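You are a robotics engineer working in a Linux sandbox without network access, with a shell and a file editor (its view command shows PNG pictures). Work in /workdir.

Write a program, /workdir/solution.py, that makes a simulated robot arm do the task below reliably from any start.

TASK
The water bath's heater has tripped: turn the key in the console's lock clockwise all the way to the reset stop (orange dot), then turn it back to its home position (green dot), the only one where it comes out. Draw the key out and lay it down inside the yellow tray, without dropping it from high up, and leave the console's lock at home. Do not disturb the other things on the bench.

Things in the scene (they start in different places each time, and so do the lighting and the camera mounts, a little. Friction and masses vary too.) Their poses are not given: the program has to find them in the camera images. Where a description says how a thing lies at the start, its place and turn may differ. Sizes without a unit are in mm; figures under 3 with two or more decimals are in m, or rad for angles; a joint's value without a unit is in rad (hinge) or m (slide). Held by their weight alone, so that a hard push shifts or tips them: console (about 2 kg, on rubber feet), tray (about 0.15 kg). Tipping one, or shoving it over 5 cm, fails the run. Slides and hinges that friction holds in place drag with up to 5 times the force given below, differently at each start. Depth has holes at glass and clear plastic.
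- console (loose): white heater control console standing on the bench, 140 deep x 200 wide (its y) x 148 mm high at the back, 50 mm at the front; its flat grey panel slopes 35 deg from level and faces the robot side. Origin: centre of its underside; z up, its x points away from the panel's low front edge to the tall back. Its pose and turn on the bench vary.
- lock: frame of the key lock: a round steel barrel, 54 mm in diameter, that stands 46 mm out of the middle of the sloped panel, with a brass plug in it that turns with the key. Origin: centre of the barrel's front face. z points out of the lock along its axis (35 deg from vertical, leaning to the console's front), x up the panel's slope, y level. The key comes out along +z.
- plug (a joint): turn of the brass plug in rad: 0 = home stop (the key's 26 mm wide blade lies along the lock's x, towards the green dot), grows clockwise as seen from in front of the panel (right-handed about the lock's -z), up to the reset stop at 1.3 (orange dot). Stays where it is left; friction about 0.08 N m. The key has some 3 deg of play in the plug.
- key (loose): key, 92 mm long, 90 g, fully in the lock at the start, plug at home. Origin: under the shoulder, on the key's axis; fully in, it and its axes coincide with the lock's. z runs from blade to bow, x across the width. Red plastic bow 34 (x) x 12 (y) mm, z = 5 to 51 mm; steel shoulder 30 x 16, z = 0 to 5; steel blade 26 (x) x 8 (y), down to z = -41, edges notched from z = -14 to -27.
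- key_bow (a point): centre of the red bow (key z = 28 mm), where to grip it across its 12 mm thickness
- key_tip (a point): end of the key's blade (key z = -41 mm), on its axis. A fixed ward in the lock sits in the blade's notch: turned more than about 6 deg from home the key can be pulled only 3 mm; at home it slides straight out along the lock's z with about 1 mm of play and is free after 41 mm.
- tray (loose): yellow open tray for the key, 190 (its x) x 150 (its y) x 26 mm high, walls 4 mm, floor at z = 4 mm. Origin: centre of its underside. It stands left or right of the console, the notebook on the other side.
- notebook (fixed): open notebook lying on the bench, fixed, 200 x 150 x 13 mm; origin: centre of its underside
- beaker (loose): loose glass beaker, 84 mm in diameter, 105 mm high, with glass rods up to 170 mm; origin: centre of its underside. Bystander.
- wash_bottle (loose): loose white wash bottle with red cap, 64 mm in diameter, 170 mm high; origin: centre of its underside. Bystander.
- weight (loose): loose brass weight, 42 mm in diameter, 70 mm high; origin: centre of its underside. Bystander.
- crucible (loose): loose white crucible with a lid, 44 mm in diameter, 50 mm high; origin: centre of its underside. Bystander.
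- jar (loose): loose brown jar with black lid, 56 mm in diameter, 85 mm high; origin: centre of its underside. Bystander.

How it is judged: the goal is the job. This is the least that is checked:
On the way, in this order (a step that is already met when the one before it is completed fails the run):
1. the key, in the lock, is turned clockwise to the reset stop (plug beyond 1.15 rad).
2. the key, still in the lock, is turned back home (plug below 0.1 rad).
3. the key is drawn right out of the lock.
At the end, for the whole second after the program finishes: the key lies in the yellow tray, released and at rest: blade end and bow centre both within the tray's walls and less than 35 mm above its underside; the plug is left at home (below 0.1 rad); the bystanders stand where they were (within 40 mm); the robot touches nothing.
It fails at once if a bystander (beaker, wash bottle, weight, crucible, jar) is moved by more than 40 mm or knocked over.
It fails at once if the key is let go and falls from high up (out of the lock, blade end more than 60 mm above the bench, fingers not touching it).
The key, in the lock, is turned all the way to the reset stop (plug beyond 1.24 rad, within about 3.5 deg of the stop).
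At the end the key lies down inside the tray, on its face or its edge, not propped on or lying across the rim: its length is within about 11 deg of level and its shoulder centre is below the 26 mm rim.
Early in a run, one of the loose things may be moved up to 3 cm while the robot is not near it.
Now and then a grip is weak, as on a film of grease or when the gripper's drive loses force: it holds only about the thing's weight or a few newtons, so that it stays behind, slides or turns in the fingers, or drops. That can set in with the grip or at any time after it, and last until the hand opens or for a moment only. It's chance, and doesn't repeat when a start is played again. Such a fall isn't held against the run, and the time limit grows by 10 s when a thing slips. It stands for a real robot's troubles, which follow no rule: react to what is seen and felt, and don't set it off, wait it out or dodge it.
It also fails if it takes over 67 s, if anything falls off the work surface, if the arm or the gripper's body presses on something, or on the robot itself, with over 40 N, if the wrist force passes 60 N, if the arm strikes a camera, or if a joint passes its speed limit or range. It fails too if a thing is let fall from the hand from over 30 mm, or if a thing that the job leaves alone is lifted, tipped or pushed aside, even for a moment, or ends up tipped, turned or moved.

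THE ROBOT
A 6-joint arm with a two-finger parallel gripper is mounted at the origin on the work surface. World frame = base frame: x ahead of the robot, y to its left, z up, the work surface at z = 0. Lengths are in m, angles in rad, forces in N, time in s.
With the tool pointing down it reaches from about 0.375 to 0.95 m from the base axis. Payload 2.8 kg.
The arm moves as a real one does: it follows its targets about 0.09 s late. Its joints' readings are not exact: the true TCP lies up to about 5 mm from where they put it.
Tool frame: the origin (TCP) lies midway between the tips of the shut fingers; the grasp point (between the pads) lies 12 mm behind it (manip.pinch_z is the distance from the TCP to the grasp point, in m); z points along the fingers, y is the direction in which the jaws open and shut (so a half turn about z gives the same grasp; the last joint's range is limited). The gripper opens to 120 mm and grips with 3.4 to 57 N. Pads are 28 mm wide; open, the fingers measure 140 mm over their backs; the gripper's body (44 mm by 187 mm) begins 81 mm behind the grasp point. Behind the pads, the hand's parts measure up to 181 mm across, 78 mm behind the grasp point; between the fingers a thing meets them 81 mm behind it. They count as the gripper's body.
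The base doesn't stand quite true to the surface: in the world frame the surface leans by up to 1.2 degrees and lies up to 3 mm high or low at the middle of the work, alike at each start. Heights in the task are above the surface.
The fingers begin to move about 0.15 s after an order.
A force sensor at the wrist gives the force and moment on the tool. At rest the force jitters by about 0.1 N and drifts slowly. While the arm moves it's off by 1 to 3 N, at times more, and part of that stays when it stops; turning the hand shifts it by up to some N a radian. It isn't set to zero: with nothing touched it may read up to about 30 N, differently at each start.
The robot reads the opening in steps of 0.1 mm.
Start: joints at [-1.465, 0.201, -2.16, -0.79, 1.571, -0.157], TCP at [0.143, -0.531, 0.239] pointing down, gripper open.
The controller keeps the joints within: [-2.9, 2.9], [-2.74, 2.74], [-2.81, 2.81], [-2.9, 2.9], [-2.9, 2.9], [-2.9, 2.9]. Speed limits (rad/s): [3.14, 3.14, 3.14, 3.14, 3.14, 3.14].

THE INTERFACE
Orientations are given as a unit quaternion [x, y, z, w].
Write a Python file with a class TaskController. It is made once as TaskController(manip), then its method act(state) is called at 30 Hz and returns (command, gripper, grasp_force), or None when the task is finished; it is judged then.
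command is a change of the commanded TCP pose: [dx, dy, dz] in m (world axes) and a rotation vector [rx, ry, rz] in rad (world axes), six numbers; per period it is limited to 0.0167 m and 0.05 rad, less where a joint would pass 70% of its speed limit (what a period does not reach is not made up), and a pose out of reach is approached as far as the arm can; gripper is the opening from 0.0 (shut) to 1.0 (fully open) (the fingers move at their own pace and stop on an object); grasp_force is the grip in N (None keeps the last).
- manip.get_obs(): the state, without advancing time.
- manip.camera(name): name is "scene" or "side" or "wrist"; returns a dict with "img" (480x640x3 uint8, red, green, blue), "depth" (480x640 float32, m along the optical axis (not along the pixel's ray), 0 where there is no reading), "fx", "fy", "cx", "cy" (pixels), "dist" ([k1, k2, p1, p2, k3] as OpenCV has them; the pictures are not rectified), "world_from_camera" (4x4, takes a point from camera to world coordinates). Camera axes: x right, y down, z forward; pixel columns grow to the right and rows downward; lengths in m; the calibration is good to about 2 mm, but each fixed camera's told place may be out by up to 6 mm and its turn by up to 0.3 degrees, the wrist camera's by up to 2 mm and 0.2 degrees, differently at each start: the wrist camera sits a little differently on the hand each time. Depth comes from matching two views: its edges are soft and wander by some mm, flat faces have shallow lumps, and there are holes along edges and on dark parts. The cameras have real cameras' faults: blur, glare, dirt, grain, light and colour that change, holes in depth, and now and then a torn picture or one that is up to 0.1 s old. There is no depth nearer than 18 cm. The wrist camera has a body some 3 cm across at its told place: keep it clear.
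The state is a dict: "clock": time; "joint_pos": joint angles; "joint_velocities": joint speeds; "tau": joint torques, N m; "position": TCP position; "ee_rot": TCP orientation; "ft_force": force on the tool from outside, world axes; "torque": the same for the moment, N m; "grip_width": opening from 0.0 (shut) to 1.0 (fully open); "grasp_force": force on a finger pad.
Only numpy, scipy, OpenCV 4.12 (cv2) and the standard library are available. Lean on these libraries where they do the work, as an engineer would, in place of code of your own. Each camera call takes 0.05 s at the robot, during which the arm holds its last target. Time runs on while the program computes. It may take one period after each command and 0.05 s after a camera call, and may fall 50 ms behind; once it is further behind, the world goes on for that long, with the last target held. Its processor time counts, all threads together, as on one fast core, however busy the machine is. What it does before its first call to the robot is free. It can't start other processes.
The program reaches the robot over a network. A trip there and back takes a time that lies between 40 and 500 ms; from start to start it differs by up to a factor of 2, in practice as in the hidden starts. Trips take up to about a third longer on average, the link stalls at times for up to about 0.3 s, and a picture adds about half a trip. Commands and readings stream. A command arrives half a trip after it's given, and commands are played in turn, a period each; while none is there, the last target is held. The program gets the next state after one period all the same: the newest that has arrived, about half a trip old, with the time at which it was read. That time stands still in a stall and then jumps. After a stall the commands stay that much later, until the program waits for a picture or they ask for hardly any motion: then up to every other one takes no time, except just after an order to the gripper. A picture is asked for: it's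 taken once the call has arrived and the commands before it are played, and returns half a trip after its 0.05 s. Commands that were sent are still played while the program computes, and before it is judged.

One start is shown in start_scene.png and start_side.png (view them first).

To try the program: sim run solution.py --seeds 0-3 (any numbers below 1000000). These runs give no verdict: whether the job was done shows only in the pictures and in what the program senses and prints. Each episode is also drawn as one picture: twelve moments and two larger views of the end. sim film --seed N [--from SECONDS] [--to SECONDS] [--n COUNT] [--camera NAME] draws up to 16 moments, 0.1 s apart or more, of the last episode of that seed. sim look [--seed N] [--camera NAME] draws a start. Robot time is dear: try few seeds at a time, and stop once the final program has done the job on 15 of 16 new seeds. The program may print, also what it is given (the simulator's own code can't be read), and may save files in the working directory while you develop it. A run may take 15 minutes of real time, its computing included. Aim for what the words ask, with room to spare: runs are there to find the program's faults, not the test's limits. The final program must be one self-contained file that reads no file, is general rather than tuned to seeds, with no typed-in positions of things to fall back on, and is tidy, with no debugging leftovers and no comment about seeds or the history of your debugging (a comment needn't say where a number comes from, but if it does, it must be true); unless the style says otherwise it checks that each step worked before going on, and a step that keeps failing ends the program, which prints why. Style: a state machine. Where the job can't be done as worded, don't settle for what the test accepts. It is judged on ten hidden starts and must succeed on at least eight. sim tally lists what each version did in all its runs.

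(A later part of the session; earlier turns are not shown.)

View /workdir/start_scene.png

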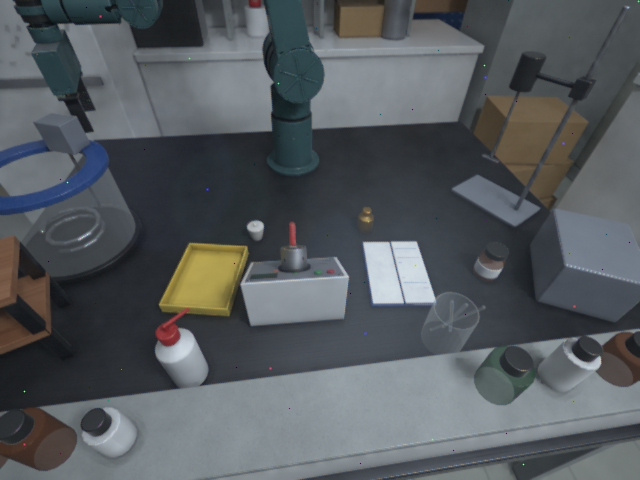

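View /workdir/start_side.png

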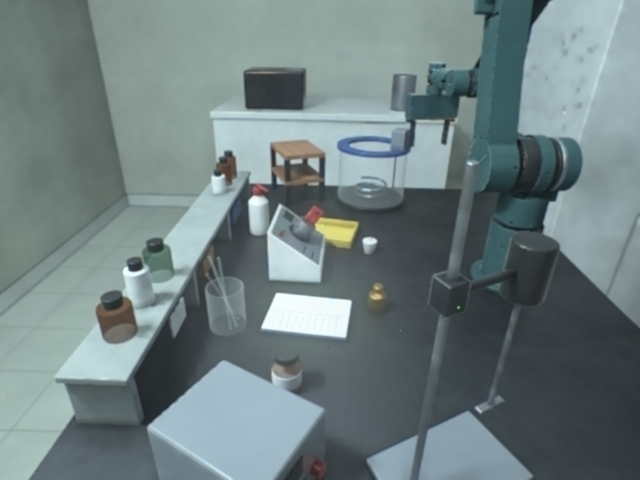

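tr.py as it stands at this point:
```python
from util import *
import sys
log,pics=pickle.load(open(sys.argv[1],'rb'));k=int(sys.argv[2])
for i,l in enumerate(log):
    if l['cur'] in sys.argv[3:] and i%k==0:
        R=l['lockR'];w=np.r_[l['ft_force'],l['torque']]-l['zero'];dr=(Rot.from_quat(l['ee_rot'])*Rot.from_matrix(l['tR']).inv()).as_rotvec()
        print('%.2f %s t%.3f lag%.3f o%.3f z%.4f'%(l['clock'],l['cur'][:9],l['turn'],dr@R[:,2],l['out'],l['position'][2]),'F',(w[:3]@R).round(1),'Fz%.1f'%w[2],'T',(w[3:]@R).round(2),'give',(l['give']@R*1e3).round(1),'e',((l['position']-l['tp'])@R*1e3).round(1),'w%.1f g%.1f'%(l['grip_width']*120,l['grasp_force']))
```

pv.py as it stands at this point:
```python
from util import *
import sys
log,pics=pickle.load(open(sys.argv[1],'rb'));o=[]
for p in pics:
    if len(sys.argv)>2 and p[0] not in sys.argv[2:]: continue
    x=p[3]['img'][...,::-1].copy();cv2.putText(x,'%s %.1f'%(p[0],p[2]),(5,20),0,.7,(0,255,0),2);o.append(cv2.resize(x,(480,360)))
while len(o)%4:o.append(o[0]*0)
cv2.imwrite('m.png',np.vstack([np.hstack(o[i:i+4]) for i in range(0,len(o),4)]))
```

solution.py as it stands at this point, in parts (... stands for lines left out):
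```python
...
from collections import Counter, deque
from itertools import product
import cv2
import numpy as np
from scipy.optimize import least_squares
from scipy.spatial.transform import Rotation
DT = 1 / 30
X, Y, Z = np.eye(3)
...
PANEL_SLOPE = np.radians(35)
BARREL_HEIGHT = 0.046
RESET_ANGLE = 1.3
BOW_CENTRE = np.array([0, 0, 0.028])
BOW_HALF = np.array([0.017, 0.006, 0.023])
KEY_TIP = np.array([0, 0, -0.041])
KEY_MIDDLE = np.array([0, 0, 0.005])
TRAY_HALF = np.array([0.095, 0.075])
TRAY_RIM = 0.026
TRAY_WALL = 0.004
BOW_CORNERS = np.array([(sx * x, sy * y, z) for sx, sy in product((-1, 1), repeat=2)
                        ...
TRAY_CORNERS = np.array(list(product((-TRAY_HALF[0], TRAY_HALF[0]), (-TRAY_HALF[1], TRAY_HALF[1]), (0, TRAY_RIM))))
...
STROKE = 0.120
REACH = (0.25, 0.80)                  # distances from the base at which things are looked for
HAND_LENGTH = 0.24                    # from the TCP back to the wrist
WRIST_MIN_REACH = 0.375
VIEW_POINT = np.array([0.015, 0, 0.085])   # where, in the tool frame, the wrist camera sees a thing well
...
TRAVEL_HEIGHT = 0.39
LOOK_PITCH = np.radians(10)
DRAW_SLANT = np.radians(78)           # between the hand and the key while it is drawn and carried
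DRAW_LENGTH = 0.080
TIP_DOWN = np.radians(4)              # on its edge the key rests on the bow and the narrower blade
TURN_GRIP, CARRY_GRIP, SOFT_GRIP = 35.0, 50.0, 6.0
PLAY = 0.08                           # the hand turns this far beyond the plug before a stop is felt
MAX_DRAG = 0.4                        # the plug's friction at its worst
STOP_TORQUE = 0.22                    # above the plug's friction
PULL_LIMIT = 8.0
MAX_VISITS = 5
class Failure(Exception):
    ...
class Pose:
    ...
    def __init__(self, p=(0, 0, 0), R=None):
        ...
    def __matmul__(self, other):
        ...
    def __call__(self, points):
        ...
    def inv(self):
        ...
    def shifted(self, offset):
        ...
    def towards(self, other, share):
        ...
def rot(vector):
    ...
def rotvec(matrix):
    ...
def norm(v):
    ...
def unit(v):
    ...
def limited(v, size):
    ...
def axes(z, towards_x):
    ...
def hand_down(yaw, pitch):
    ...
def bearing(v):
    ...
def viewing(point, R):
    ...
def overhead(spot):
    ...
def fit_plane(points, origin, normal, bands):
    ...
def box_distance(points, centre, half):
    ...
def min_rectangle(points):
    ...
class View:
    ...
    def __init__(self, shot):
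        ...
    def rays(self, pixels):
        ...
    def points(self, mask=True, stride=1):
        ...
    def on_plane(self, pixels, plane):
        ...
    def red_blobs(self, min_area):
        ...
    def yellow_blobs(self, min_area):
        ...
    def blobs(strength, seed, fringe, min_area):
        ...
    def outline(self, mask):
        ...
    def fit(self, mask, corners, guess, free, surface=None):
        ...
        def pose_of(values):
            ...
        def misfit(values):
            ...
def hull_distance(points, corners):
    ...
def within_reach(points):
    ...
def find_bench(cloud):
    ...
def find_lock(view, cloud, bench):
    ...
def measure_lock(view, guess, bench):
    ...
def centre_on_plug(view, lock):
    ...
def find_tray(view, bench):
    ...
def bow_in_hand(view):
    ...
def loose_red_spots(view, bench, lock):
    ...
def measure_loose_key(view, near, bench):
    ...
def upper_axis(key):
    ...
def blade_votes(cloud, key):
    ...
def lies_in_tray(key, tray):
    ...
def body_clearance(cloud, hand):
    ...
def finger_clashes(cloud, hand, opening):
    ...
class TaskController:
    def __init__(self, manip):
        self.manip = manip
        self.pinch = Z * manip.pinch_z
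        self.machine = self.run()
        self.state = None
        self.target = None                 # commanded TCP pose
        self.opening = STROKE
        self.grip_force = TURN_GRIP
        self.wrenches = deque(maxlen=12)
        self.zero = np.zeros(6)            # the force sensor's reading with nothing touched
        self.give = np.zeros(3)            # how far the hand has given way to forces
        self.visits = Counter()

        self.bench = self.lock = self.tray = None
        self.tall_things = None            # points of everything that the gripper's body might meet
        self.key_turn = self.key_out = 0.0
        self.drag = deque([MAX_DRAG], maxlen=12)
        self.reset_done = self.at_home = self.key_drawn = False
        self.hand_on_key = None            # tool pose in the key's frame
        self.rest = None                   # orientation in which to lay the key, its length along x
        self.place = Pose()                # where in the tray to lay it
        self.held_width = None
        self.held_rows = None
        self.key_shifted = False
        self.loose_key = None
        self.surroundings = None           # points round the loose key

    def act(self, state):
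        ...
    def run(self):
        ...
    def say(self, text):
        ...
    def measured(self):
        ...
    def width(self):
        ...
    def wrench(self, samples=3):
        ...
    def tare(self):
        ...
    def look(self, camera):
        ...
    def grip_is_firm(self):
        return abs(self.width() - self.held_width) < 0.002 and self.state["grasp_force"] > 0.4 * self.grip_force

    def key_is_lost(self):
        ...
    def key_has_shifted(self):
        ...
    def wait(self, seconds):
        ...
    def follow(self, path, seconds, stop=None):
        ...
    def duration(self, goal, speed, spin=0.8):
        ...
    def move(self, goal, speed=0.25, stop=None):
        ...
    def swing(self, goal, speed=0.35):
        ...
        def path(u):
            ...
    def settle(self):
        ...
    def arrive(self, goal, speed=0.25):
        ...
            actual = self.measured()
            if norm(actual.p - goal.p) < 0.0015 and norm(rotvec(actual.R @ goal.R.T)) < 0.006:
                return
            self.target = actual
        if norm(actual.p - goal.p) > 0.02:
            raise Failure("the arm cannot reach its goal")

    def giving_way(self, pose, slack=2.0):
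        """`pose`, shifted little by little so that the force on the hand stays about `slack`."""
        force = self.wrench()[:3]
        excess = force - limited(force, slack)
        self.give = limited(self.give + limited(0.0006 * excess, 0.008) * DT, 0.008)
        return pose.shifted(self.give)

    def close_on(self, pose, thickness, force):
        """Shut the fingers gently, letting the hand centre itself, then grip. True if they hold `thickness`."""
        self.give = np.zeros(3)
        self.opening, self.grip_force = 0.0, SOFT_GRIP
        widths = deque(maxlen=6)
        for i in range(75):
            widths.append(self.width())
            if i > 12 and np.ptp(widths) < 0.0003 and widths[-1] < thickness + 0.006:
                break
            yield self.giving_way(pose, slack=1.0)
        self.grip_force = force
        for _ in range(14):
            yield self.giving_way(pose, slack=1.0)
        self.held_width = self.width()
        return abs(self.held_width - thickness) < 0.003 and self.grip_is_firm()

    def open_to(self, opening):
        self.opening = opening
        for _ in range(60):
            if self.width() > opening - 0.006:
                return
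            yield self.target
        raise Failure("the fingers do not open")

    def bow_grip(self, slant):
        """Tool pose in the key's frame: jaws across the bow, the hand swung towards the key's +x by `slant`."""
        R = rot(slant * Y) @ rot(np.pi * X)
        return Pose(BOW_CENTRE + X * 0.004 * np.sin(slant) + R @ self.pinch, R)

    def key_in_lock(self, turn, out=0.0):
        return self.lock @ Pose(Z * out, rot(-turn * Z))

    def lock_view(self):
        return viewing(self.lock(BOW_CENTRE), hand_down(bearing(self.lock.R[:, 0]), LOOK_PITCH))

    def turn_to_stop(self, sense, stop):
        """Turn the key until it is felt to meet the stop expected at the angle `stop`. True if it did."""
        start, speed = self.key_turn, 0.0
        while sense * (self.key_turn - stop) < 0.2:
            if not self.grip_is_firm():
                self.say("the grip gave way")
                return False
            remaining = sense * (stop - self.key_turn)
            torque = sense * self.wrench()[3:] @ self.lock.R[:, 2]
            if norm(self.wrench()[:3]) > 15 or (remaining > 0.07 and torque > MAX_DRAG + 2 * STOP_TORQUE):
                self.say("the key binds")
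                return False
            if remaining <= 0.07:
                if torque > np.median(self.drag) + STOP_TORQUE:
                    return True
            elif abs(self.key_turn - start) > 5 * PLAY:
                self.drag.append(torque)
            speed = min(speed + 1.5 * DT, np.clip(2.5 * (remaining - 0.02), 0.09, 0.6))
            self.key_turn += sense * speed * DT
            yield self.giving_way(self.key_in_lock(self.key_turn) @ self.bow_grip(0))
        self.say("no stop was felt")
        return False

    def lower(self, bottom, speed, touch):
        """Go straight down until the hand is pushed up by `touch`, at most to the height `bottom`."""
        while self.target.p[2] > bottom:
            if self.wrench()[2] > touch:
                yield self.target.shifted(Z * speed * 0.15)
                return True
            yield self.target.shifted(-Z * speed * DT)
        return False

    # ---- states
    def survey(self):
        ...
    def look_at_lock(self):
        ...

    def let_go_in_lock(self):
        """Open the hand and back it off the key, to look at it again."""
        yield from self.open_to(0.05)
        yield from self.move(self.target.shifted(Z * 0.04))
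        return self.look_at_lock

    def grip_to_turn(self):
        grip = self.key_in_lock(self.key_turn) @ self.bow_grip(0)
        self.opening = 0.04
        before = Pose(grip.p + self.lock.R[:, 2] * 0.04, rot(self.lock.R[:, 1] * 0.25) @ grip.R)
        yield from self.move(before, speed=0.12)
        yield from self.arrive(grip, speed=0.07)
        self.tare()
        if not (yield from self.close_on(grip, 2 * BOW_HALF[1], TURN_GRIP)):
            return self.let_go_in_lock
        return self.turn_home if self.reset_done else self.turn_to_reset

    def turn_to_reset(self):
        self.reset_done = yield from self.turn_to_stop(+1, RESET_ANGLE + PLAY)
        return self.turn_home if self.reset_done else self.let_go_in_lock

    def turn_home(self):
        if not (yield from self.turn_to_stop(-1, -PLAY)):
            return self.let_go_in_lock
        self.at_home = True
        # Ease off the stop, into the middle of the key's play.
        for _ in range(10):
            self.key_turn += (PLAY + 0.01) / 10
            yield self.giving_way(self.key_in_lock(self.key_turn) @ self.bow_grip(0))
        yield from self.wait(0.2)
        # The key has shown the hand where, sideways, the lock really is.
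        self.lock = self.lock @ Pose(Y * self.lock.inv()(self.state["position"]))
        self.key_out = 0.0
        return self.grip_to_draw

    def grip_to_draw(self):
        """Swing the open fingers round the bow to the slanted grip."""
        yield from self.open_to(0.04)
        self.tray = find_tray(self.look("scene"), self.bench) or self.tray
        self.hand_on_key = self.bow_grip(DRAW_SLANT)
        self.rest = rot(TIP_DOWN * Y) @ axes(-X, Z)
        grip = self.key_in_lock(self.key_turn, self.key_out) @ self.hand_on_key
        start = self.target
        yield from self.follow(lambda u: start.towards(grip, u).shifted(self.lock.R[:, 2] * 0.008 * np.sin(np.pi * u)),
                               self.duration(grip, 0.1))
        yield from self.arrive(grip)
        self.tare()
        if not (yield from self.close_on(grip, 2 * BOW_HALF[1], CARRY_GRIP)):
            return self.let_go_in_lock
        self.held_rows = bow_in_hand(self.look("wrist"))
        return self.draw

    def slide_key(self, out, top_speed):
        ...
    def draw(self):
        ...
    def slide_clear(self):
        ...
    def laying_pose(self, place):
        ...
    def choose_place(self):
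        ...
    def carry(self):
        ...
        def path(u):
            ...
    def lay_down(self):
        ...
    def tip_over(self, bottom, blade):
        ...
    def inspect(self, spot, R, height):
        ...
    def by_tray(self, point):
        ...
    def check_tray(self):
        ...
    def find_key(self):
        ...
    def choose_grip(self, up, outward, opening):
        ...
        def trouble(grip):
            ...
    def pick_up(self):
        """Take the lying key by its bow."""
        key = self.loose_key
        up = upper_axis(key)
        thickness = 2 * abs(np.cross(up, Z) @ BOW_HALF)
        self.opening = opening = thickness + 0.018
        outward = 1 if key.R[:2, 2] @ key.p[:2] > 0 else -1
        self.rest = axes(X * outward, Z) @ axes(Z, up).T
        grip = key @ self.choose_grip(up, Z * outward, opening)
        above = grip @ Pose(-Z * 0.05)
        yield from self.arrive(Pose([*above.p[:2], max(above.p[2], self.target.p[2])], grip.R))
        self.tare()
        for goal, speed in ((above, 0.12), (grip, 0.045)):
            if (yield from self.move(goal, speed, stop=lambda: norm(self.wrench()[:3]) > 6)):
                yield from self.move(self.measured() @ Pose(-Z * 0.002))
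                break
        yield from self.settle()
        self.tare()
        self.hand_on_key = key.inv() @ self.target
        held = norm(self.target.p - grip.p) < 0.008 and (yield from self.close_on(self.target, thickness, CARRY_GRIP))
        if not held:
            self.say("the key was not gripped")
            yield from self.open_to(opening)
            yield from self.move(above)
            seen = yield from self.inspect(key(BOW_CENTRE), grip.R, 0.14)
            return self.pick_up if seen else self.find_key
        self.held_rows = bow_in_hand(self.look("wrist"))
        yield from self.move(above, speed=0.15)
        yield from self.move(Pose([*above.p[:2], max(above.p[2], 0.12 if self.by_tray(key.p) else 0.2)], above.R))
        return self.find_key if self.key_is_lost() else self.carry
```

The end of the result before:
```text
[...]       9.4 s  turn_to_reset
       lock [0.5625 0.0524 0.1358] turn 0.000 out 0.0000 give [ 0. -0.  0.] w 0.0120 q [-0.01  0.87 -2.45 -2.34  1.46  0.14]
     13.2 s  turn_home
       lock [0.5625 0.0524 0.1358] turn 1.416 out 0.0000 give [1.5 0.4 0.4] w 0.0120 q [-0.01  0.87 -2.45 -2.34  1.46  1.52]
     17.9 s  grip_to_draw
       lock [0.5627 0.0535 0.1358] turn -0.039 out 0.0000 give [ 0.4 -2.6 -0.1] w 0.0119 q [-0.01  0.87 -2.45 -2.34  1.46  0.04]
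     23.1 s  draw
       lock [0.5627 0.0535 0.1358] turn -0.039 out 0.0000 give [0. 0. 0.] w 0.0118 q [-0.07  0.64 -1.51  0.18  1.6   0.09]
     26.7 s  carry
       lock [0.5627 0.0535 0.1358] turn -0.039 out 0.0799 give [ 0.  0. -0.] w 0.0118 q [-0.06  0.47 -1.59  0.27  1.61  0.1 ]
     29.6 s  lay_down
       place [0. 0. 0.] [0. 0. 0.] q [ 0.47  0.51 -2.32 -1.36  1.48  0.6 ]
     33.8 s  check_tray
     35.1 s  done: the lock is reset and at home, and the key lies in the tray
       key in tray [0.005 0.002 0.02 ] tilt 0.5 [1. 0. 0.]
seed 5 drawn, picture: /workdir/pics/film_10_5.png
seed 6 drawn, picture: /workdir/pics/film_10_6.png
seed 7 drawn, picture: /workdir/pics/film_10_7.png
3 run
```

```bash
cd /workdir; python3 tr.py data/run_5750a0.pkl 4 turn_to_reset | cut -c1-170;  python3 tr.py data/run_ee9374.pkl 3 grip_to_draw | head -49| tail -14; python3 tr.py data/run_ee9374.pkl 8 turn_to_reset turn_home; python3 pv.py data/run_5750a0.pkl
```

View /workdir/m.png

```text
10.48 turn_to_r t0.017 lag0.000 o0.000 z0.1526 F [0.  0.2 0.5] Fz0.4 T [ 0.01 -0.    0.01] give [0. 0. 0.] e [-0.  -0.2 -0.5] w12.0 g20.5
10.64 turn_to_r t0.040 lag0.024 o0.000 z0.1525 F [-0.2  0.1  0.5] Fz0.3 T [ 0.01 -0.01  0.  ] give [0. 0. 0.] e [-0.  -0.2 -0.5] w12.0 g20.5
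10.77 turn_to_r t0.090 lag0.073 o0.000 z0.1526 F [-0.3 -0.   0.4] Fz0.2 T [ 0.02 -0.01  0.  ] give [0. 0. 0.] e [-0.  -0.3 -0.5] w12.0 g20.5
10.92 turn_to_r t0.165 lag0.122 o0.000 z0.1526 F [0.1 0.8 0.7] Fz0.6 T [ 0.13 -0.06  0.  ] give [0. 0. 0.] e [ 0.  -0.1 -0.5] w12.0 g20.5
11.05 turn_to_r t0.245 lag0.154 o0.000 z0.1526 F [-0.3  0.6  0.9] Fz0.6 T [ 0.12 -0.05  0.36] give [0. 0. 0.] e [ 0.  -0.1 -0.5] w12.0 g20.5
11.18 turn_to_r t0.325 lag0.161 o0.000 z0.1526 F [ 0.7  0.4 -0.2] Fz0.2 T [ 0.14 -0.02  0.36] give [0. 0. 0.] e [ 0.  -0.1 -0.5] w12.0 g20.5
11.32 turn_to_r t0.405 lag0.161 o0.000 z0.1526 F [-0.3  0.7  0.7] Fz0.4 T [ 0.14 -0.    0.32] give [0. 0. 0.] e [ 0.  -0.1 -0.5] w12.0 g20.5
11.44 turn_to_r t0.485 lag0.166 o0.000 z0.1526 F [-0.   0.9  0.8] Fz0.6 T [0.14 0.01 0.33] give [0. 0. 0.] e [ 0.  -0.1 -0.5] w12.0 g20.5
11.57 turn_to_r t0.565 lag0.171 o0.000 z0.1526 F [-0.   0.5  0.6] Fz0.5 T [0.16 0.   0.33] give [0. 0. 0.] e [ 0.  -0.1 -0.5] w12.0 g20.5
11.72 turn_to_r t0.645 lag0.161 o0.000 z0.1526 F [0.9 1.1 0.6] Fz1.0 T [0.14 0.01 0.32] give [0. 0. 0.] e [-0.  -0.1 -0.5] w12.0 g20.5
11.85 turn_to_r t0.725 lag0.161 o0.000 z0.1526 F [0.8 0.5 0.4] Fz0.8 T [0.08 0.02 0.32] give [0. 0. 0.] e [ 0.  -0.1 -0.5] w12.0 g20.5
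11.97 turn_to_r t0.805 lag0.171 o0.000 z0.1526 F [-0.1  0.   1. ] Fz0.7 T [0.09 0.04 0.32] give [0. 0. 0.] e [-0.  -0.1 -0.5] w12.0 g20.5
12.11 turn_to_r t0.885 lag0.166 o0.000 z0.1526 F [-0.3  0.   0.9] Fz0.6 T [0.09 0.03 0.33] give [0. 0. 0.] e [-0.  -0.1 -0.5] w12.0 g20.5
12.22 turn_to_r t0.965 lag0.176 o0.000 z0.1526 F [0.1 0.6 0.9] Fz0.8 T [0.1  0.04 0.35] give [0. 0. 0.] e [-0.  -0.1 -0.5] w12.0 g20.5
12.38 turn_to_r t1.045 lag0.166 o0.000 z0.1526 F [0.5 0.4 0.8] Fz0.9 T [0.09 0.05 0.34] give [0. 0. 0.] e [-0.  -0.1 -0.5] w12.0 g20.5
12.51 turn_to_r t1.125 lag0.187 o0.000 z0.1525 F [0.2 0.5 0.4] Fz0.4 T [0.09 0.05 0.35] give [0. 0. 0.] e [-0.  -0.1 -0.5] w12.0 g20.5
12.64 turn_to_r t1.194 lag0.180 o0.000 z0.1525 F [ 0.2 -0.4  0.6] Fz0.6 T [0.09 0.06 0.35] give [0. 0. 0.] e [-0.  -0.1 -0.5] w12.0 g20.5
12.78 turn_to_r t1.243 lag0.144 o0.000 z0.1524 F [0.7 0.2 2.5] Fz2.5 T [ 0.09 -0.13  0.36] give [0. 0. 0.] e [-0.1 -0.1 -0.6] w12.0 g20.5
12.91 turn_to_r t1.277 lag0.110 o0.000 z0.1524 F [1.  0.5 2. ] Fz2.2 T [ 0.12 -0.16  0.36] give [0. 0. 0.] e [-0.1 -0.1 -0.6] w12.0 g20.5
13.05 turn_to_r t1.302 lag0.075 o0.000 z0.1524 F [1.  0.3 0.9] Fz1.3 T [ 0.11 -0.19  0.37] give [0.  0.  0.1] e [-0.1 -0.1 -0.7] w12.0 g20.5
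13.18 turn_to_r t1.319 lag0.055 o0.000 z0.1524 F [1.2 0.9 1.5] Fz1.9 T [ 0.12 -0.18  0.38] give [0.  0.  0.1] e [-0.2 -0.1 -0.7] w12.0 g20.5
13.32 turn_to_r t1.331 lag0.037 o0.000 z0.1524 F [ 1.  -0.   1.4] Fz1.7 T [ 0.12 -0.18  0.39] give [0.  0.  0.1] e [-0.2 -0.1 -0.7] w12.0 g20.5
13.45 turn_to_r t1.343 lag0.029 o0.000 z0.1524 F [0.9 0.4 1.6] Fz1.8 T [ 0.12 -0.19  0.4 ] give [0.  0.  0.1] e [-0.2 -0.1 -0.7] w12.0 g20.5
13.57 turn_to_r t1.355 lag0.028 o0.000 z0.1524 F [0.9 0.4 1.9] Fz2.1 T [ 0.14 -0.15  0.39] give [0.  0.  0.1] e [-0.2 -0.1 -0.7] w12.0 g20.5
13.71 turn_to_r t1.367 lag0.027 o0.000 z0.1523 F [1.3 0.8 2. ] Fz2.4 T [ 0.23 -0.26  0.4 ] give [0.  0.  0.1] e [-0.2 -0.2 -0.8] w12.0 g20.5
13.85 turn_to_r t1.379 lag0.026 o0.000 z0.1522 F [2.6 0.8 2.1] Fz3.2 T [ 0.24 -0.47  0.39] give [0.1 0.1 0.1] e [-0.3 -0.2 -1. ] w12.0 g20.5
13.98 turn_to_r t1.391 lag0.026 o0.000 z0.1522 F [2.1 1.2 1.9] Fz2.8 T [ 0.22 -0.46  0.4 ] give [0.2 0.1 0.2] e [-0.4 -0.2 -1. ] w12.0 g20.5
14.12 turn_to_r t1.403 lag0.026 o0.000 z0.1522 F [2.4 1.1 2.3] Fz3.2 T [ 0.24 -0.46  0.39] give [0.2 0.1 0.3] e [-0.4 -0.2 -1.1] w12.0 g20.5
14.24 turn_to_r t1.415 lag0.027 o0.000 z0.1521 F [2.5 1.  1.8] Fz2.9 T [ 0.23 -0.44  0.45] give [0.3 0.1 0.3] e [-0.5 -0.3 -1.2] w12.1 g20.5
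14.38 turn_to_r t1.427 lag0.027 o0.000 z0.1521 F [2.6 1.  1.5] Fz2.7 T [ 0.24 -0.46  0.47] give [0.4 0.2 0.4] e [-0.6 -0.3 -1.2] w12.3 g20.5
14.52 turn_to_r t1.439 lag0.026 o0.000 z0.1521 F [2.5 1.3 1.7] Fz2.7 T [ 0.24 -0.44  0.5 ] give [0.5 0.2 0.4] e [-0.7 -0.3 -1.3] w12.5 g20.5
14.59 turn_to_r t1.451 lag0.031 o0.000 z0.1521 F [2.6 1.3 1.5] Fz2.7 T [ 0.25 -0.45  0.52] give [0.5 0.2 0.5] e [-0.8 -0.4 -1.3] w12.6 g20.5
14.59 turn_to_r t1.463 lag0.043 o0.000 z0.1521 F [2.6 1.3 1.5] Fz2.7 T [ 0.25 -0.45  0.52] give [0.6 0.3 0.5] e [-0.9 -0.4 -1.4] w12.6 g20.5
14.92 turn_to_r t1.475 lag0.031 o0.000 z0.1521 F [2.5 1.1 1.5] Fz2.6 T [ 0.25 -0.45  0.53] give [0.7 0.3 0.6] e [-1.  -0.4 -1.5] w13.1 g20.5
15.05 turn_to_r t1.487 lag0.033 o0.000 z0.1521 F [2.6 1.1 1.1] Fz2.4 T [ 0.32 -0.47  0.56] give [0.8 0.4 0.6] e [-1.  -0.5 -1.5] w13.4 g20.5
15.18 turn_to_r t1.499 lag0.033 o0.000 z0.1521 F [ 2.4  1.6 -0.2] Fz1.1 T [ 0.34 -0.41  0.56] give [0.8 0.4 0.6] e [-1.1 -0.7 -1.5] w13.6 g20.5
15.32 turn_to_r t1.511 lag0.033 o0.000 z0.1522 F [ 1.6  1.4 -1.4] Fz-0.2 T [ 0.33 -0.23  0.57] give [0.9 0.4 0.6] e [-1.1 -0.8 -1.4] w14.0 g20.5
25.75 turn_to_r t1.294 lag0.000 o0.000 z0.1514 F [ 1.1  0.3 -0.6] Fz0.1 T [ 0.03 -0.24 -0.02] give [ 0.1  0.  -0. ] e [-0.8 -0.2 -1.1] w11.9 g35.0
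25.88 turn_to_r t1.311 lag0.017 o0.000 z0.1514 F [ 1.   0.2 -0.5] Fz0.2 T [ 0.02 -0.22 -0.03] give [ 0.1  0.  -0. ] e [-0.8 -0.2 -1.1] w11.9 g35.0
26.01 turn_to_r t1.326 lag0.019 o0.000 z0.1515 F [ 1.  -0.1 -0.8] Fz-0.1 T [ 0.03 -0.28  0.02] give [ 0.1  0.  -0. ] e [-0.7 -0.2 -1.1] w11.9 g35.0
26.16 turn_to_r t1.338 lag0.016 o0.000 z0.1516 F [ 0.9  0.1 -1.6] Fz-0.8 T [ 0.03 -0.27  0.01] give [ 0.1  0.  -0. ] e [-0.6 -0.2 -1. ] w11.9 g35.0
26.28 turn_to_r t1.350 lag0.020 o0.000 z0.1519 F [ 0.3  0.  -1.2] Fz-0.8 T [ 0.05 -0.1   0.02] give [ 0.1  0.  -0. ] e [-0.5 -0.2 -0.7] w11.9 g35.0
26.43 turn_to_r t1.362 lag0.020 o0.000 z0.1520 F [ 0.6  0.3 -1.3] Fz-0.8 T [ 0.04 -0.16  0.03] give [ 0.1  0.  -0. ] e [-0.3 -0.2 -0.7] w11.9 g35.0
26.56 turn_to_r t1.374 lag0.020 o0.000 z0.1521 F [ 1.   0.1 -1.1] Fz-0.3 T [ 0.05 -0.25  0.03] give [ 0.1  0.  -0. ] e [-0.2 -0.2 -0.7] w11.9 g35.0
26.69 turn_to_r t1.386 lag0.020 o0.000 z0.1521 F [ 1.8  0.5 -1.2] Fz0.0 T [ 0.03 -0.31  0.12] give [ 0.1  0.  -0. ] e [-0.2 -0.2 -0.6] w11.9 g35.0
26.82 turn_to_r t1.398 lag0.021 o0.000 z0.1521 F [ 2.   0.2 -1.3] Fz0.1 T [ 0.01 -0.33  0.37] give [ 0.1  0.  -0.1] e [-0.2 -0.2 -0.6] w11.9 g35.0
26.95 turn_to_r t1.410 lag0.023 o0.000 z0.1521 F [ 1.9  0.  -1.8] Fz-0.4 T [ 0.   -0.31  0.63] give [ 0.1  0.  -0.1] e [-0.2 -0.2 -0.6] w11.9 g35.1
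21.55 grip_to_d t-0.013 lag-0.000 o0.000 z0.1520 F [ 1. -0. -0.] Fz0.5 T [ 0.46 -1.1   0.22] give [-3.   2.3 -1.8] e [1.2 0.3 0.5] w40.0 g0.0
21.63 grip_to_d t-0.013 lag-0.001 o0.000 z0.1520 F [ 1.   0.  -0.2] Fz0.4 T [ 0.46 -1.09  0.22] give [-3.   2.3 -1.8] e [1.3 0.2 0.4] w40.0 g0.0
21.75 grip_to_d t-0.013 lag-0.001 o0.000 z0.1521 F [ 0.1 -0.1  0. ] Fz0.0 T [ 0.    0.01 -0.01] give [0. 0. 0.] e [1.4 0.2 0.3] w40.0 g0.0
21.85 grip_to_d t-0.013 lag-0.001 o0.000 z0.1521 F [-0.   0.2 -0.1] Fz-0.1 T [ 0.01 -0.01  0.  ] give [0. 0. 0.] e [1.5 0.2 0.3] w40.0 g0.0
21.95 grip_to_d t-0.013 lag-0.001 o0.000 z0.1521 F [-0.1  0.  -0.2] Fz-0.2 T [-0.   -0.01  0.  ] give [0. 0. 0.] e [1.5 0.2 0.3] w36.7 g0.0
22.06 grip_to_d t-0.013 lag-0.001 o0.000 z0.1521 F [ 1.7 -0.2  1.9] Fz2.5 T [-0.09  0.23  0.03] give [0. 0. 0.] e [1.5 0.2 0.3] w12.0 g9.2
22.13 grip_to_d t-0.013 lag-0.001 o0.000 z0.1521 F [0.4 0.1 0.9] Fz1.0 T [-0.02  0.16  0.02] give [ 0. -0.  0.] e [1.6 0.2 0.3] w12.0 g6.0
22.23 grip_to_d t-0.013 lag-0.001 o0.000 z0.1521 F [-0.1  0.2  0.2] Fz0.1 T [-0.03  0.04  0.01] give [ 0. -0.  0.] e [1.6 0.2 0.3] w12.0 g6.0
22.36 grip_to_d t-0.013 lag-0.001 o0.000 z0.1521 F [-0.2  0.2  0.1] Fz-0.1 T [-0.01  0.03  0.01] give [ 0. -0.  0.] e [1.6 0.2 0.3] w12.0 g3.7
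22.45 grip_to_d t-0.013 lag-0.001 o0.000 z0.1521 F [-0.1  0.2  0.1] Fz-0.0 T [-0.02  0.02  0.02] give [ 0. -0.  0.] e [1.6 0.2 0.3] w12.0 g3.7
22.55 grip_to_d t-0.013 lag-0.001 o0.000 z0.1521 F [-0.2  0.2  0.1] Fz-0.0 T [-0.01  0.03  0.01] give [ 0. -0.  0.] e [1.6 0.2 0.3] w12.0 g3.7
22.66 grip_to_d t-0.013 lag-0.001 o0.000 z0.1521 F [-0.2  0.1  0.1] Fz-0.0 T [-0.02  0.03  0.01] give [ 0. -0.  0.] e [1.6 0.2 0.3] w12.0 g3.7
27.38 grip_to_d t0.000 lag-0.000 o0.000 z0.2378 F [-0.8  0.   0.4] Fz-0.2 T [-0.38  0.73 -0.06] give [ 0. -0.  0.] e [-0.3 -0.  -0.2] w70.0 g0.0
27.77 grip_to_d t0.000 lag-0.000 o0.000 z0.2378 F [-0.9 -0.1  0.4] Fz-0.2 T [-0.37  0.73 -0.05] give [ 0. -0.  0.] e [ 0.1 -0.1  0.5] w70.0 g0.0
9.58 turn_to_r t0.005 lag0.005 o0.000 z0.1484 F [-0.2 -0.1  0. ] Fz-0.1 T [-0.01  0.01 -0.  ] give [0. 0. 0.] e [1.2 0.2 0. ] w11.9 g35.0
9.86 turn_to_r t0.092 lag0.091 o0.000 z0.1484 F [ 0.1 -0.  -0. ] Fz0.0 T [-0.01 -0.01  0.  ] give [0. 0. 0.] e [1.2 0.2 0. ] w11.9 g35.0
10.10 turn_to_r t0.250 lag0.182 o0.000 z0.1485 F [ 0.4 -1.3 -0.1] Fz0.2 T [-0.17 -0.12  0.2 ] give [0. 0. 0.] e [ 1.4 -0.2  0.1] w11.9 g35.0
10.39 turn_to_r t0.410 lag0.177 o0.000 z0.1485 F [ 0.2 -1.8 -0.1] Fz0.1 T [-0.18 -0.08  0.17] give [ 0. -0. -0.] e [ 1.3 -0.3  0.1] w11.9 g35.0
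10.65 turn_to_r t0.570 lag0.182 o0.000 z0.1484 F [-0.4 -1.2 -0. ] Fz-0.2 T [-0.17  0.    0.14] give [ 0. -0. -0.] e [ 1.3 -0.4  0.1] w11.9 g35.0
10.92 turn_to_r t0.730 lag0.182 o0.000 z0.1484 F [-0.4 -1.7  1.1] Fz0.7 T [-0.18  0.09  0.1 ] give [ 0. -0. -0.] e [ 1.3 -0.5  0.1] w11.9 g35.0
11.18 turn_to_r t0.890 lag0.182 o0.000 z0.1484 F [-0.9 -1.3  0.1] Fz-0.4 T [-0.21  0.21  0.06] give [ 0. -0. -0.] e [ 1.2 -0.6  0.1] w11.9 g35.0
11.46 turn_to_r t1.050 lag0.177 o0.000 z0.1483 F [-1.4 -1.8  1.8] Fz0.7 T [-0.2   0.31  0.01] give [-0. -0.  0.] e [ 1.1 -0.7  0. ] w11.9 g35.0
11.72 turn_to_r t1.198 lag0.170 o0.000 z0.1483 F [-1.5 -2.6  1.6] Fz0.5 T [-0.36  0.36 -0.02] give [-0.  -0.1  0. ] e [ 1.1 -0.7  0. ] w11.9 g35.0
11.98 turn_to_r t1.279 lag0.100 o0.000 z0.1483 F [-1.7 -1.9  1.5] Fz0.3 T [-0.36  0.47 -0.07] give [-0.2 -0.2  0.1] e [ 1.1 -0.5 -0.1] w11.9 g35.0
12.25 turn_to_r t1.320 lag0.050 o0.000 z0.1482 F [-1.7 -2.   1.8] Fz0.6 T [-0.39  0.56 -0.08] give [-0.2 -0.3  0.2] e [ 1.2 -0.4 -0.2] w11.9 g35.0
12.50 turn_to_r t1.344 lag0.031 o0.000 z0.1482 F [-2.3 -2.1  1.9] Fz0.3 T [-0.4   0.62 -0.09] give [-0.4 -0.5  0.4] e [ 1.3 -0.3 -0.3] w11.9 g35.0
12.77 turn_to_r t1.368 lag0.028 o0.000 z0.1482 F [-2.4 -3.1  2.8] Fz1.0 T [-0.61  0.66 -0.09] give [-0.6 -0.7  0.6] e [ 1.5 -0.1 -0.5] w11.9 g35.0
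13.05 turn_to_r t1.392 lag0.027 o0.000 z0.1482 F [-3.6 -4.  -1.4] Fz-3.1 T [-0.91  0.91 -0.1 ] give [-0.9 -1.   0.6] e [ 1.8  0.3 -0.5] w11.9 g35.0
13.32 turn_to_r t1.416 lag0.029 o0.000 z0.1483 F [-3.9 -2.2 -6.4] Fz-7.5 T [-0.69  1.02  0.11] give [-1.3 -1.4  0.2] e [2.2 1.7 0. ] w11.9 g35.0
13.58 turn_home t1.400 lag-0.010 o0.000 z0.1487 F [-4.7 -0.1 -8.4] Fz-9.6 T [-0.27  1.25  0.28] give [-1.8 -1.6 -0.8] e [2.5 2.6 1.6] w11.9 g35.1
13.85 turn_home t1.275 lag-0.133 o0.000 z0.1493 F [-7.6 -0.7 -3.6] Fz-7.3 T [-0.22  2.16 -0.11] give [-2.5 -1.6 -1.8] e [3.3 2.5 3.3] w11.9 g35.1
14.11 turn_home t1.115 lag-0.188 o0.000 z0.1495 F [-5.5 -0.2  0.9] Fz-2.3 T [-0.15  1.41 -0.34] give [-3.2 -1.7 -1.8] e [4.4 1.7 3.3] w11.9 g35.0
14.39 turn_home t0.955 lag-0.181 o0.000 z0.1494 F [-2.7  0.3 -0.8] Fz-2.2 T [ 0.    1.14 -0.5 ] give [-3.5 -1.6 -1.8] e [4.8 1.7 3.1] w11.9 g35.1
14.66 turn_home t0.795 lag-0.181 o0.000 z0.1496 F [-1.7  1.2 -1.3] Fz-2.0 T [ 0.09  0.86 -0.47] give [-3.6 -1.6 -1.8] e [5.1 1.8 3.2] w11.9 g35.1
14.92 turn_home t0.635 lag-0.186 o0.000 z0.1498 F [-0.5  1.5 -2.6] Fz-2.5 T [ 0.15  0.57 -0.44] give [-3.7 -1.6 -1.9] e [5.3 1.9 3.3] w11.9 g35.0
15.17 turn_home t0.475 lag-0.195 o0.000 z0.1499 F [-0.2  2.4 -2.8] Fz-2.5 T [ 0.3  0.3 -0.4] give [-3.7 -1.4 -2.1] e [5.5 2.  3.6] w11.9 g35.0
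15.45 turn_home t0.315 lag-0.186 o0.000 z0.1501 F [ 0.9  2.9 -3.2] Fz-2.1 T [ 0.45  0.01 -0.35] give [-3.7 -1.2 -2.3] e [5.7 2.  3.9] w11.9 g35.0
15.72 turn_home t0.155 lag-0.185 o0.000 z0.1502 F [ 1.5  4.  -3.3] Fz-1.9 T [ 0.65 -0.22 -0.32] give [-3.6 -0.9 -2.6] e [5.8 2.  4.3] w11.9 g35.0
15.98 turn_home t0.047 lag-0.134 o0.000 z0.1502 F [ 2.   4.2 -1.6] Fz-0.2 T [ 0.83 -0.37 -0.28] give [-3.4 -0.5 -2.9] e [5.6 1.9 4.6] w11.9 g35.0
16.25 turn_home t-0.006 lag-0.072 o0.000 z0.1502 F [ 2.   4.7 -2. ] Fz-0.6 T [ 0.94 -0.4  -0.24] give [-3.2 -0.  -3. ] e [5.4 1.6 4.7] w11.9 g35.0
16.52 turn_home t-0.034 lag-0.040 o0.000 z0.1502 F [ 2.2  5.3 -1.6] Fz-0.2 T [ 1.03 -0.39 -0.22] give [-3.   0.5 -3.2] e [5.1 1.2 4.9] w11.9 g35.0
16.79 turn_home t-0.058 lag-0.035 o0.000 z0.1502 F [ 1.5  5.  -0. ] Fz0.7 T [ 0.98 -0.31 -0.24] give [-2.8  1.1 -3.4] e [4.8 0.5 5.1] w11.9 g35.0
17.05 turn_home t-0.082 lag-0.036 o0.000 z0.1502 F [-2.4  4.   3. ] Fz1.0 T [ 0.58  0.54 -0.34] give [-2.7  1.6 -3.3] e [ 4.9 -0.3  4.9] w11.9 g35.1
17.32 turn_home t-0.094 lag-0.025 o0.000 z0.1501 F [-1.4  3.3  5.4] Fz3.5 T [ 0.46  0.36 -0.53] give [-2.9  2.  -2.7] e [ 5.5 -1.3  3.9] w11.9 g35.1
17.59 turn_home t-0.022 lag0.066 o0.000 z0.1500 F [-0.1  1.3  7.8] Fz6.4 T [ 0.18 -0.04 -0.82] give [-3.   2.3 -1.9] e [ 5.7 -1.5  2.9] w12.0 g35.3
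```

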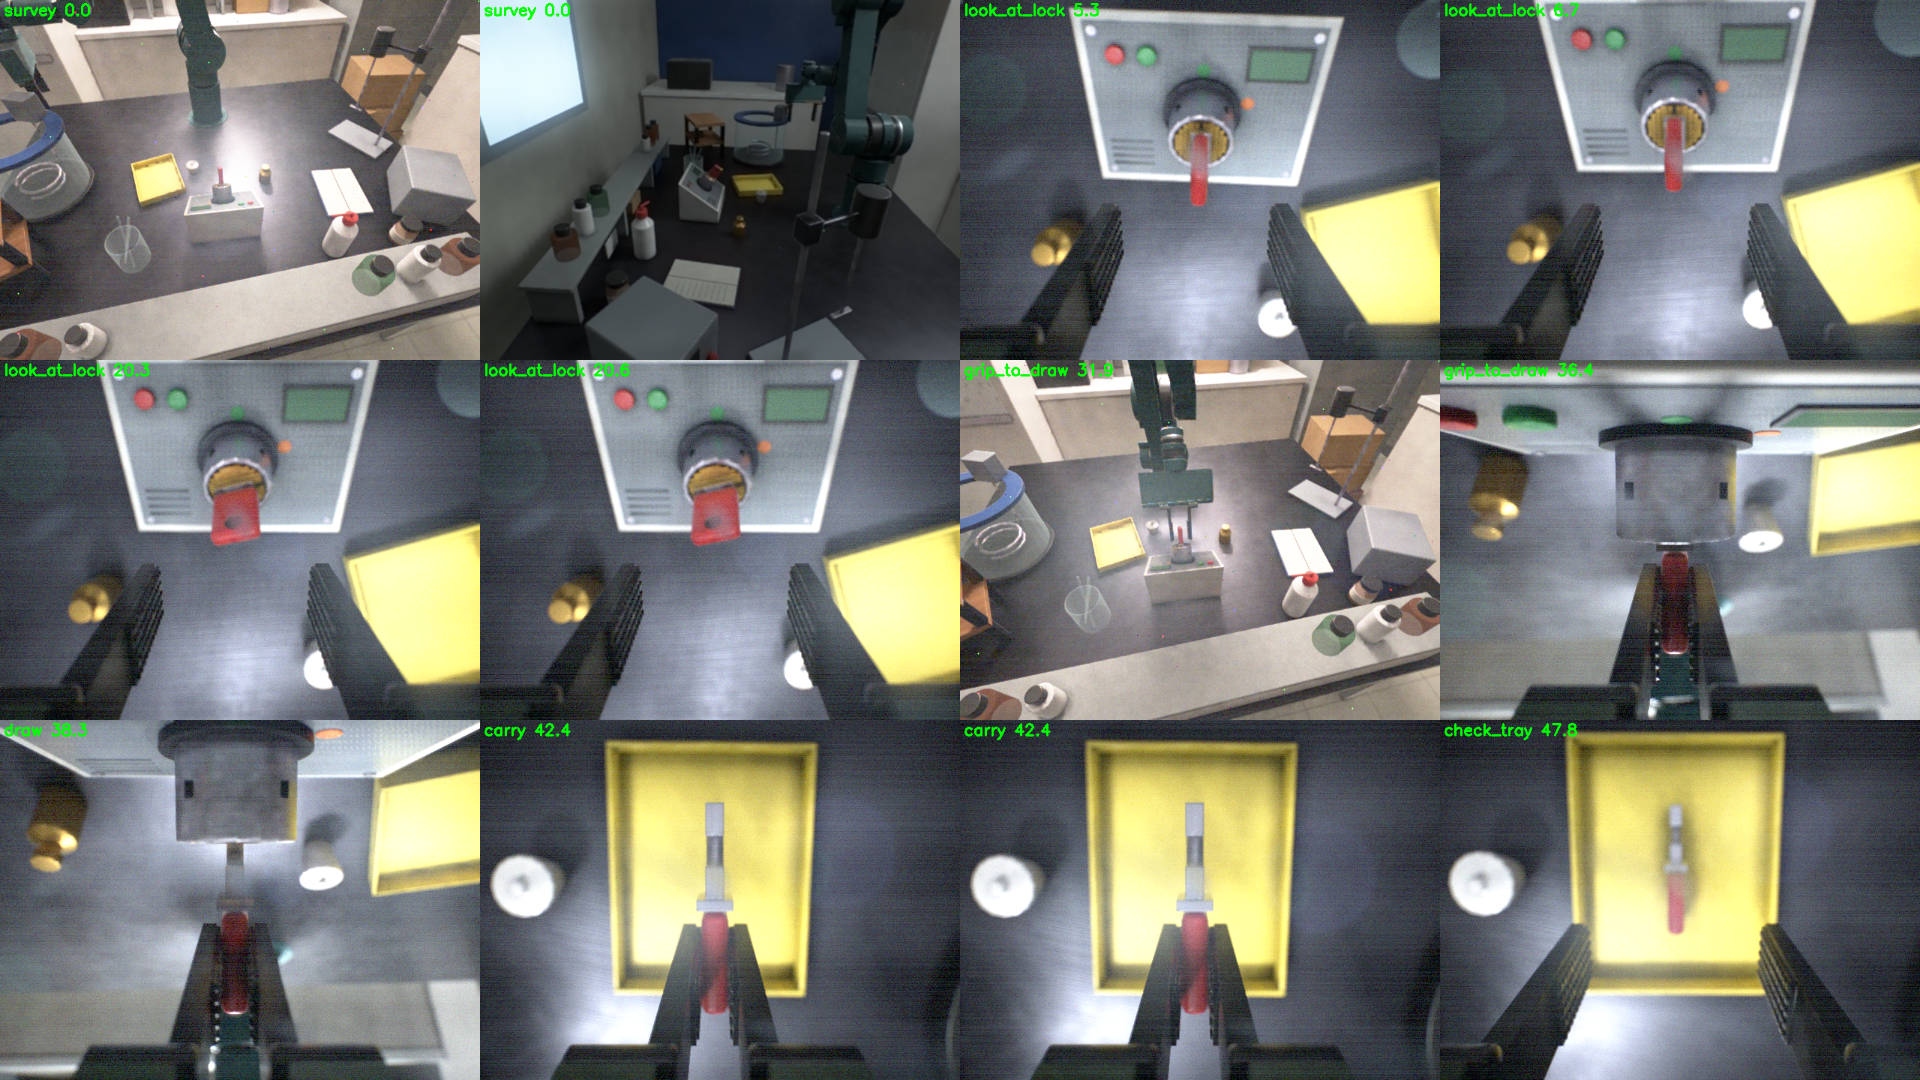

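```bash
cd /workdir; python3 - <<'E'
s=open('solution.py').read()
def rep(a,b):
    global s
    assert s.count(a)==1,a
    s=s.replace(a,b)
def between(a,b,new):
    global s
    i=s.index(a);j=s.index(b,i) if b else len(s)
    s=s[:i]+new+s[j:]
rep("> 0.4 * self.grip_force","> 0.8 * self.grip_force")
rep("        self.drag = deque([MAX_DRAG], maxlen=12)\n","")
rep("def giving_way(self, pose, slack=2.0)","def giving_way(self, pose, slack=4.0)")
between("    def close_on","    def open_to",'''    def close_on(self, pose, thickness, force):
        """Shut the fingers gently, letting the hand centre itself, then grip. True if they hold `thickness`."""
        self.opening, self.grip_force = 0.0, SOFT_GRIP
        widths = deque(maxlen=5)
        for i in range(45):
            widths.append(self.width())
            if i > 10 and np.ptp(widths) < 0.0003 and widths[-1] < thickness + 0.008:
                break
            yield self.giving_way(pose, slack=2.5)
        self.grip_force = force
        for i in range(30):
            self.held_width = self.width()
            if i > 12 and abs(self.held_width - thickness) < 0.002 and self.grip_is_firm():
                return True
            yield self.giving_way(pose, slack=2.5)
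        return False

    def grip(self, pose, thickness, force):
        """Grip where the hand stands, opening and trying once more if the grip is poor. True if it holds."""
        self.tare()
        for _ in range(2):
            if (yield from self.close_on(pose, thickness, force)):
                return True
            self.say("the grip is poor")
            yield from self.open_to(thickness + 0.018)
        return False

''')
between("    def turn_to_stop","    def lower(",'''    def turn_to_stop(self, sense, stop):
        """Turn the key until it is felt to meet the stop expected at the angle `stop`.

        Returns None if it did, or else the state in which to recover.
        """
        start, speed = self.key_turn, 0.0
        drag = deque([MAX_DRAG], maxlen=12)
        while sense * (self.key_turn - stop) < 0.2:
            if not self.grip_is_firm():
                self.say("the grip gave way")
                return self.renew_grip
            remaining = sense * (stop - self.key_turn)
            torque = sense * self.wrench()[3:] @ self.lock.R[:, 2]
            if norm(self.wrench()[:3]) > 15 or (remaining > 0.07 and torque > 1.0):
                self.say("the key binds")
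                return self.let_go_in_lock
            if remaining <= 0.07:
                if torque > np.median(drag) + STOP_TORQUE:
                    return None
            elif abs(self.key_turn - start) > 5 * PLAY:
                drag.append(torque)
            speed = min(speed + 1.5 * DT, np.clip(2.5 * (remaining - 0.02), 0.09, 0.6))
            self.key_turn += sense * speed * DT
            yield self.giving_way(self.turning_pose())
        self.say("no stop was felt")
        return self.let_go_in_lock

''')
rep("    def lock_view(self)",'''    def turning_pose(self):
        return self.key_in_lock(self.key_turn) @ self.bow_grip(0)

    def lock_view(self)''')
between("    def grip_to_turn","        self.at_home = True",'''    def grip_to_turn(self):
        """Come in along the lock's axis and grip the bow."""
        grip = self.turning_pose()
        self.opening = 0.04
        before = Pose(grip.p + self.lock.R[:, 2] * 0.04, rot(self.lock.R[:, 1] * 0.25) @ grip.R)
        yield from self.move(before, speed=0.12)
        yield from self.arrive(grip, speed=0.07)
        self.give = np.zeros(3)
        return (yield from self.take_hold())

    def renew_grip(self):
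        """Open and grip again on the spot; the flat pads square the key up."""
        yield from self.open_to(0.035)
        self.key_turn = float(np.clip(self.key_turn, 0, RESET_ANGLE))
        yield from self.move(self.turning_pose().shifted(self.give))
        yield from self.settle()
        return (yield from self.take_hold())

    def take_hold(self):
        if not (yield from self.grip(self.turning_pose(), BOW_THICKNESS, TURN_GRIP)):
            return self.let_go_in_lock
        return self.turn_home if self.reset_done else self.turn_to_reset

    def turn_to_reset(self):
        recovery = yield from self.turn_to_stop(+1, RESET_ANGLE + PLAY)
        self.reset_done = recovery is None
        return recovery or self.turn_home

    def turn_home(self):
        recovery = yield from self.turn_to_stop(-1, -PLAY)
        if recovery:
            return recovery
''')
rep("            yield self.giving_way(self.key_in_lock(self.key_turn) @ self.bow_grip(0))\n","            yield self.giving_way(self.turning_pose())\n")
rep('''        self.tare()
        if not (yield from self.close_on(grip, 2 * BOW_HALF[1], CARRY_GRIP)):''','''        self.give = np.zeros(3)
        if not (yield from self.grip(grip, BOW_THICKNESS, CARRY_GRIP)):''')
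rep('''        self.tare()
        self.hand_on_key = key.inv() @ self.target''','''        self.give = np.zeros(3)
        self.hand_on_key = key.inv() @ self.target''')
rep("self.close_on(self.target, thickness","self.grip(self.target, thickness")
rep("KEY_TIP =","BOW_THICKNESS = 2 * BOW_HALF[1]\nKEY_TIP =")
open('solution.py','w').write(s)
E
cat > inj.tpl <<'E'

_B2 = TaskController
class TaskController(_B2):
    inj=list(INJ); t_in=None; last=None
    def act(s,st):
        r=super().act(st)
        if s.cur!=s.last: s.last=s.cur; s.t_in=st['clock']
        if r is not None and s.inj:
            state,t0,dur,op,f=s.inj[0]; t=st['clock']
            if not hasattr(s,'on') and s.cur==state and t-s.t_in>=t0: s.on=t; print('INJECT',s.inj[0],round(t,1))
            if hasattr(s,'on'):
                if t-s.on>dur: del s.on; s.inj=s.inj[1:]
                else: return r[0],(r[1] if op is None else op/120),f
        return r
E
inj(){ sed "s/INJ)/$2)/" inj.tpl > inj_$1.txt; cat solution.py devtail.py inj_$1.txt > dev_$1.py; sim run dev_$1.py --seeds $1; }
declare -f inj > inj.sh
inj 8 "[('turn_to_reset',1.2,0.5,None,3.4),('carry',1.5,0.3,20,3.4)]"; inj 9 "[('carry',1.6,0.8,12.0,3.4)]"
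```

```text
seed 8: ran (53.51 s, 0.05 s of it while the program computed)
  peaks (forces smoothed over 0.04 s; joint_speed as a share of its limit): {'wrist_N': 19.65, 'joint_speed': 0.52}
  printed:
    LOG data/run_90bd05.pkl
      0.0 s  survey
      4.3 s  look_at_lock
       lock [0.5464 0.0556 0.1368] 12.4 tray [ 0.412 -0.317  0.005] -8.5
      6.0 s  grip_to_turn
       lock [0.5379 0.0539 0.1364] turn 0.000 out 0.0000 give [0. 0. 0.] w 0.0700 q [-0.11  0.11 -2.42 -1.13  1.63 -0.32]
      9.2 s  turn_to_reset
       lock [0.5379 0.0539 0.1364] turn 0.000 out 0.0000 give [0. 0. 0.] w 0.0119 q [-0.13  0.9  -2.54 -2.44  1.71 -0.25]
    INJECT ('turn_to_reset', 1.2, 0.5, None, 3.4) 10.4
     10.6 s  the grip gave way
     10.6 s  renew_grip
     12.6 s  turn_to_reset
       lock [0.5379 0.0539 0.1364] turn 0.710 out 0.0000 give [ 0.  0. -0.] w 0.0119 q [-0.13  0.9  -2.54 -2.45  1.72  0.46]
     15.2 s  turn_home
       lock [0.5379 0.0539 0.1364] turn 1.412 out 0.0000 give [0.3 0.3 0.1] w 0.0119 q [-0.13  0.89 -2.54 -2.45  1.72  1.14]
     19.5 s  grip_to_draw
       lock [0.538  0.0537 0.1364] turn -0.012 out 0.0000 give [0.6 0.7 0.6] w 0.0119 q [-0.13  0.89 -2.54 -2.44  1.71 -0.28]
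     24.3 s  draw
       lock [0.538  0.0537 0.1364] turn -0.012 out 0.0000 give [0. 0. 0.] w 0.0118 q [-0.01  0.59 -1.59  0.14  1.43 -0.11]
     28.0 s  carry
       lock [0.538  0.0537 0.1364] turn -0.012 out 0.0799 give [ 0.4 -1.4 -0.5] w 0.0118 q [-0.02  0.42 -1.67  0.23  1.43 -0.12]
    INJECT ('carry', 1.5, 0.3, 20, 3.4) 29.5
     31.1 s  find_key
     35.4 s  pick_up
       loose key [ 0.338 -0.351  0.037] [ 0.7   0.39 -0.6 ] [0. 1. 0.]
     43.5 s  carry
       lock [0.538  0.0537 0.1364] turn -0.012 out 0.0799 give [0. 0. 0.] w 0.0336 q [-0.79  0.57 -2.17 -0.9   1.29 -1.18]
     46.3 s  lay_down
       place [0.    0.022 0.   ] [0. 0. 0.] q [-0.86  0.6  -2.48 -1.74  1.75 -0.71]
     50.7 s  check_tray
     52.1 s  done: the lock is reset and at home, and the key lies in the tray
       key in tray [-0.009  0.02   0.001] tilt 9.3 [0. 1. 0.]
seed 8 drawn, picture: /workdir/pics/film_11_8.png
1 run
seed 9: ran (35.16 s, 0.07 s of it while the program computed)
  peaks (forces smoothed over 0.04 s; joint_speed as a share of its limit): {'wrist_N': 5.4, 'joint_speed': 0.47}
  printed:
    LOG data/run_5f00bb.pkl
      0.0 s  survey
      4.0 s  look_at_lock
       lock [ 0.5864 -0.026   0.1451] 7.6 tray [ 0.449 -0.344  0.008] -14.9
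      5.6 s  grip_to_turn
       lock [ 0.5824 -0.0301  0.1378] turn 0.000 out 0.0000 give [0. 0. 0.] w 0.0700 q [-0.25  0.17 -2.31 -1.07  1.64 -0.37]
      8.7 s  turn_to_reset
       lock [ 0.5824 -0.0301  0.1378] turn 0.000 out 0.0000 give [0. 0. 0.] w 0.0119 q [-0.31  0.84 -2.44 -2.26  1.81 -0.38]
     10.6 s  the grip gave way
     10.6 s  renew_grip
     12.5 s  turn_to_reset
       lock [ 0.5824 -0.0301  0.1378] turn 1.030 out 0.0000 give [0. 0. 0.] w 0.0119 q [-0.31  0.84 -2.43 -2.26  1.81  0.65]
     14.6 s  turn_home
       lock [ 0.5824 -0.0301  0.1378] turn 1.418 out 0.0000 give [0. 0. 0.] w 0.0121 q [-0.31  0.84 -2.43 -2.25  1.81  1.01]
     19.0 s  grip_to_draw
       lock [ 0.5826 -0.0312  0.1378] turn -0.011 out 0.0000 give [ 0.1  0.4 -0. ] w 0.0119 q [-0.31  0.84 -2.44 -2.26  1.8  -0.4 ]
     23.6 s  draw
       lock [ 0.5826 -0.0312  0.1378] turn -0.011 out 0.0000 give [0. 0. 0.] w 0.0118 q [-0.13  0.67 -1.46  0.18  1.37 -0.19]
     27.0 s  carry
       lock [ 0.5826 -0.0312  0.1378] turn -0.011 out 0.0799 give [0. 0. 0.] w 0.0118 q [-0.14  0.51 -1.55  0.26  1.36 -0.2 ]
    INJECT ('carry', 1.6, 0.8, 12.0, 3.4) 28.6
     30.2 s  find_key
     33.8 s  done: the lock is reset and at home, and the key lies in the tray
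       key in tray [-0.035 -0.013  0.005] tilt 1.3 [1. 0. 0.]
seed 9 drawn, picture: /workdir/pics/film_12_9.png
1 run
```

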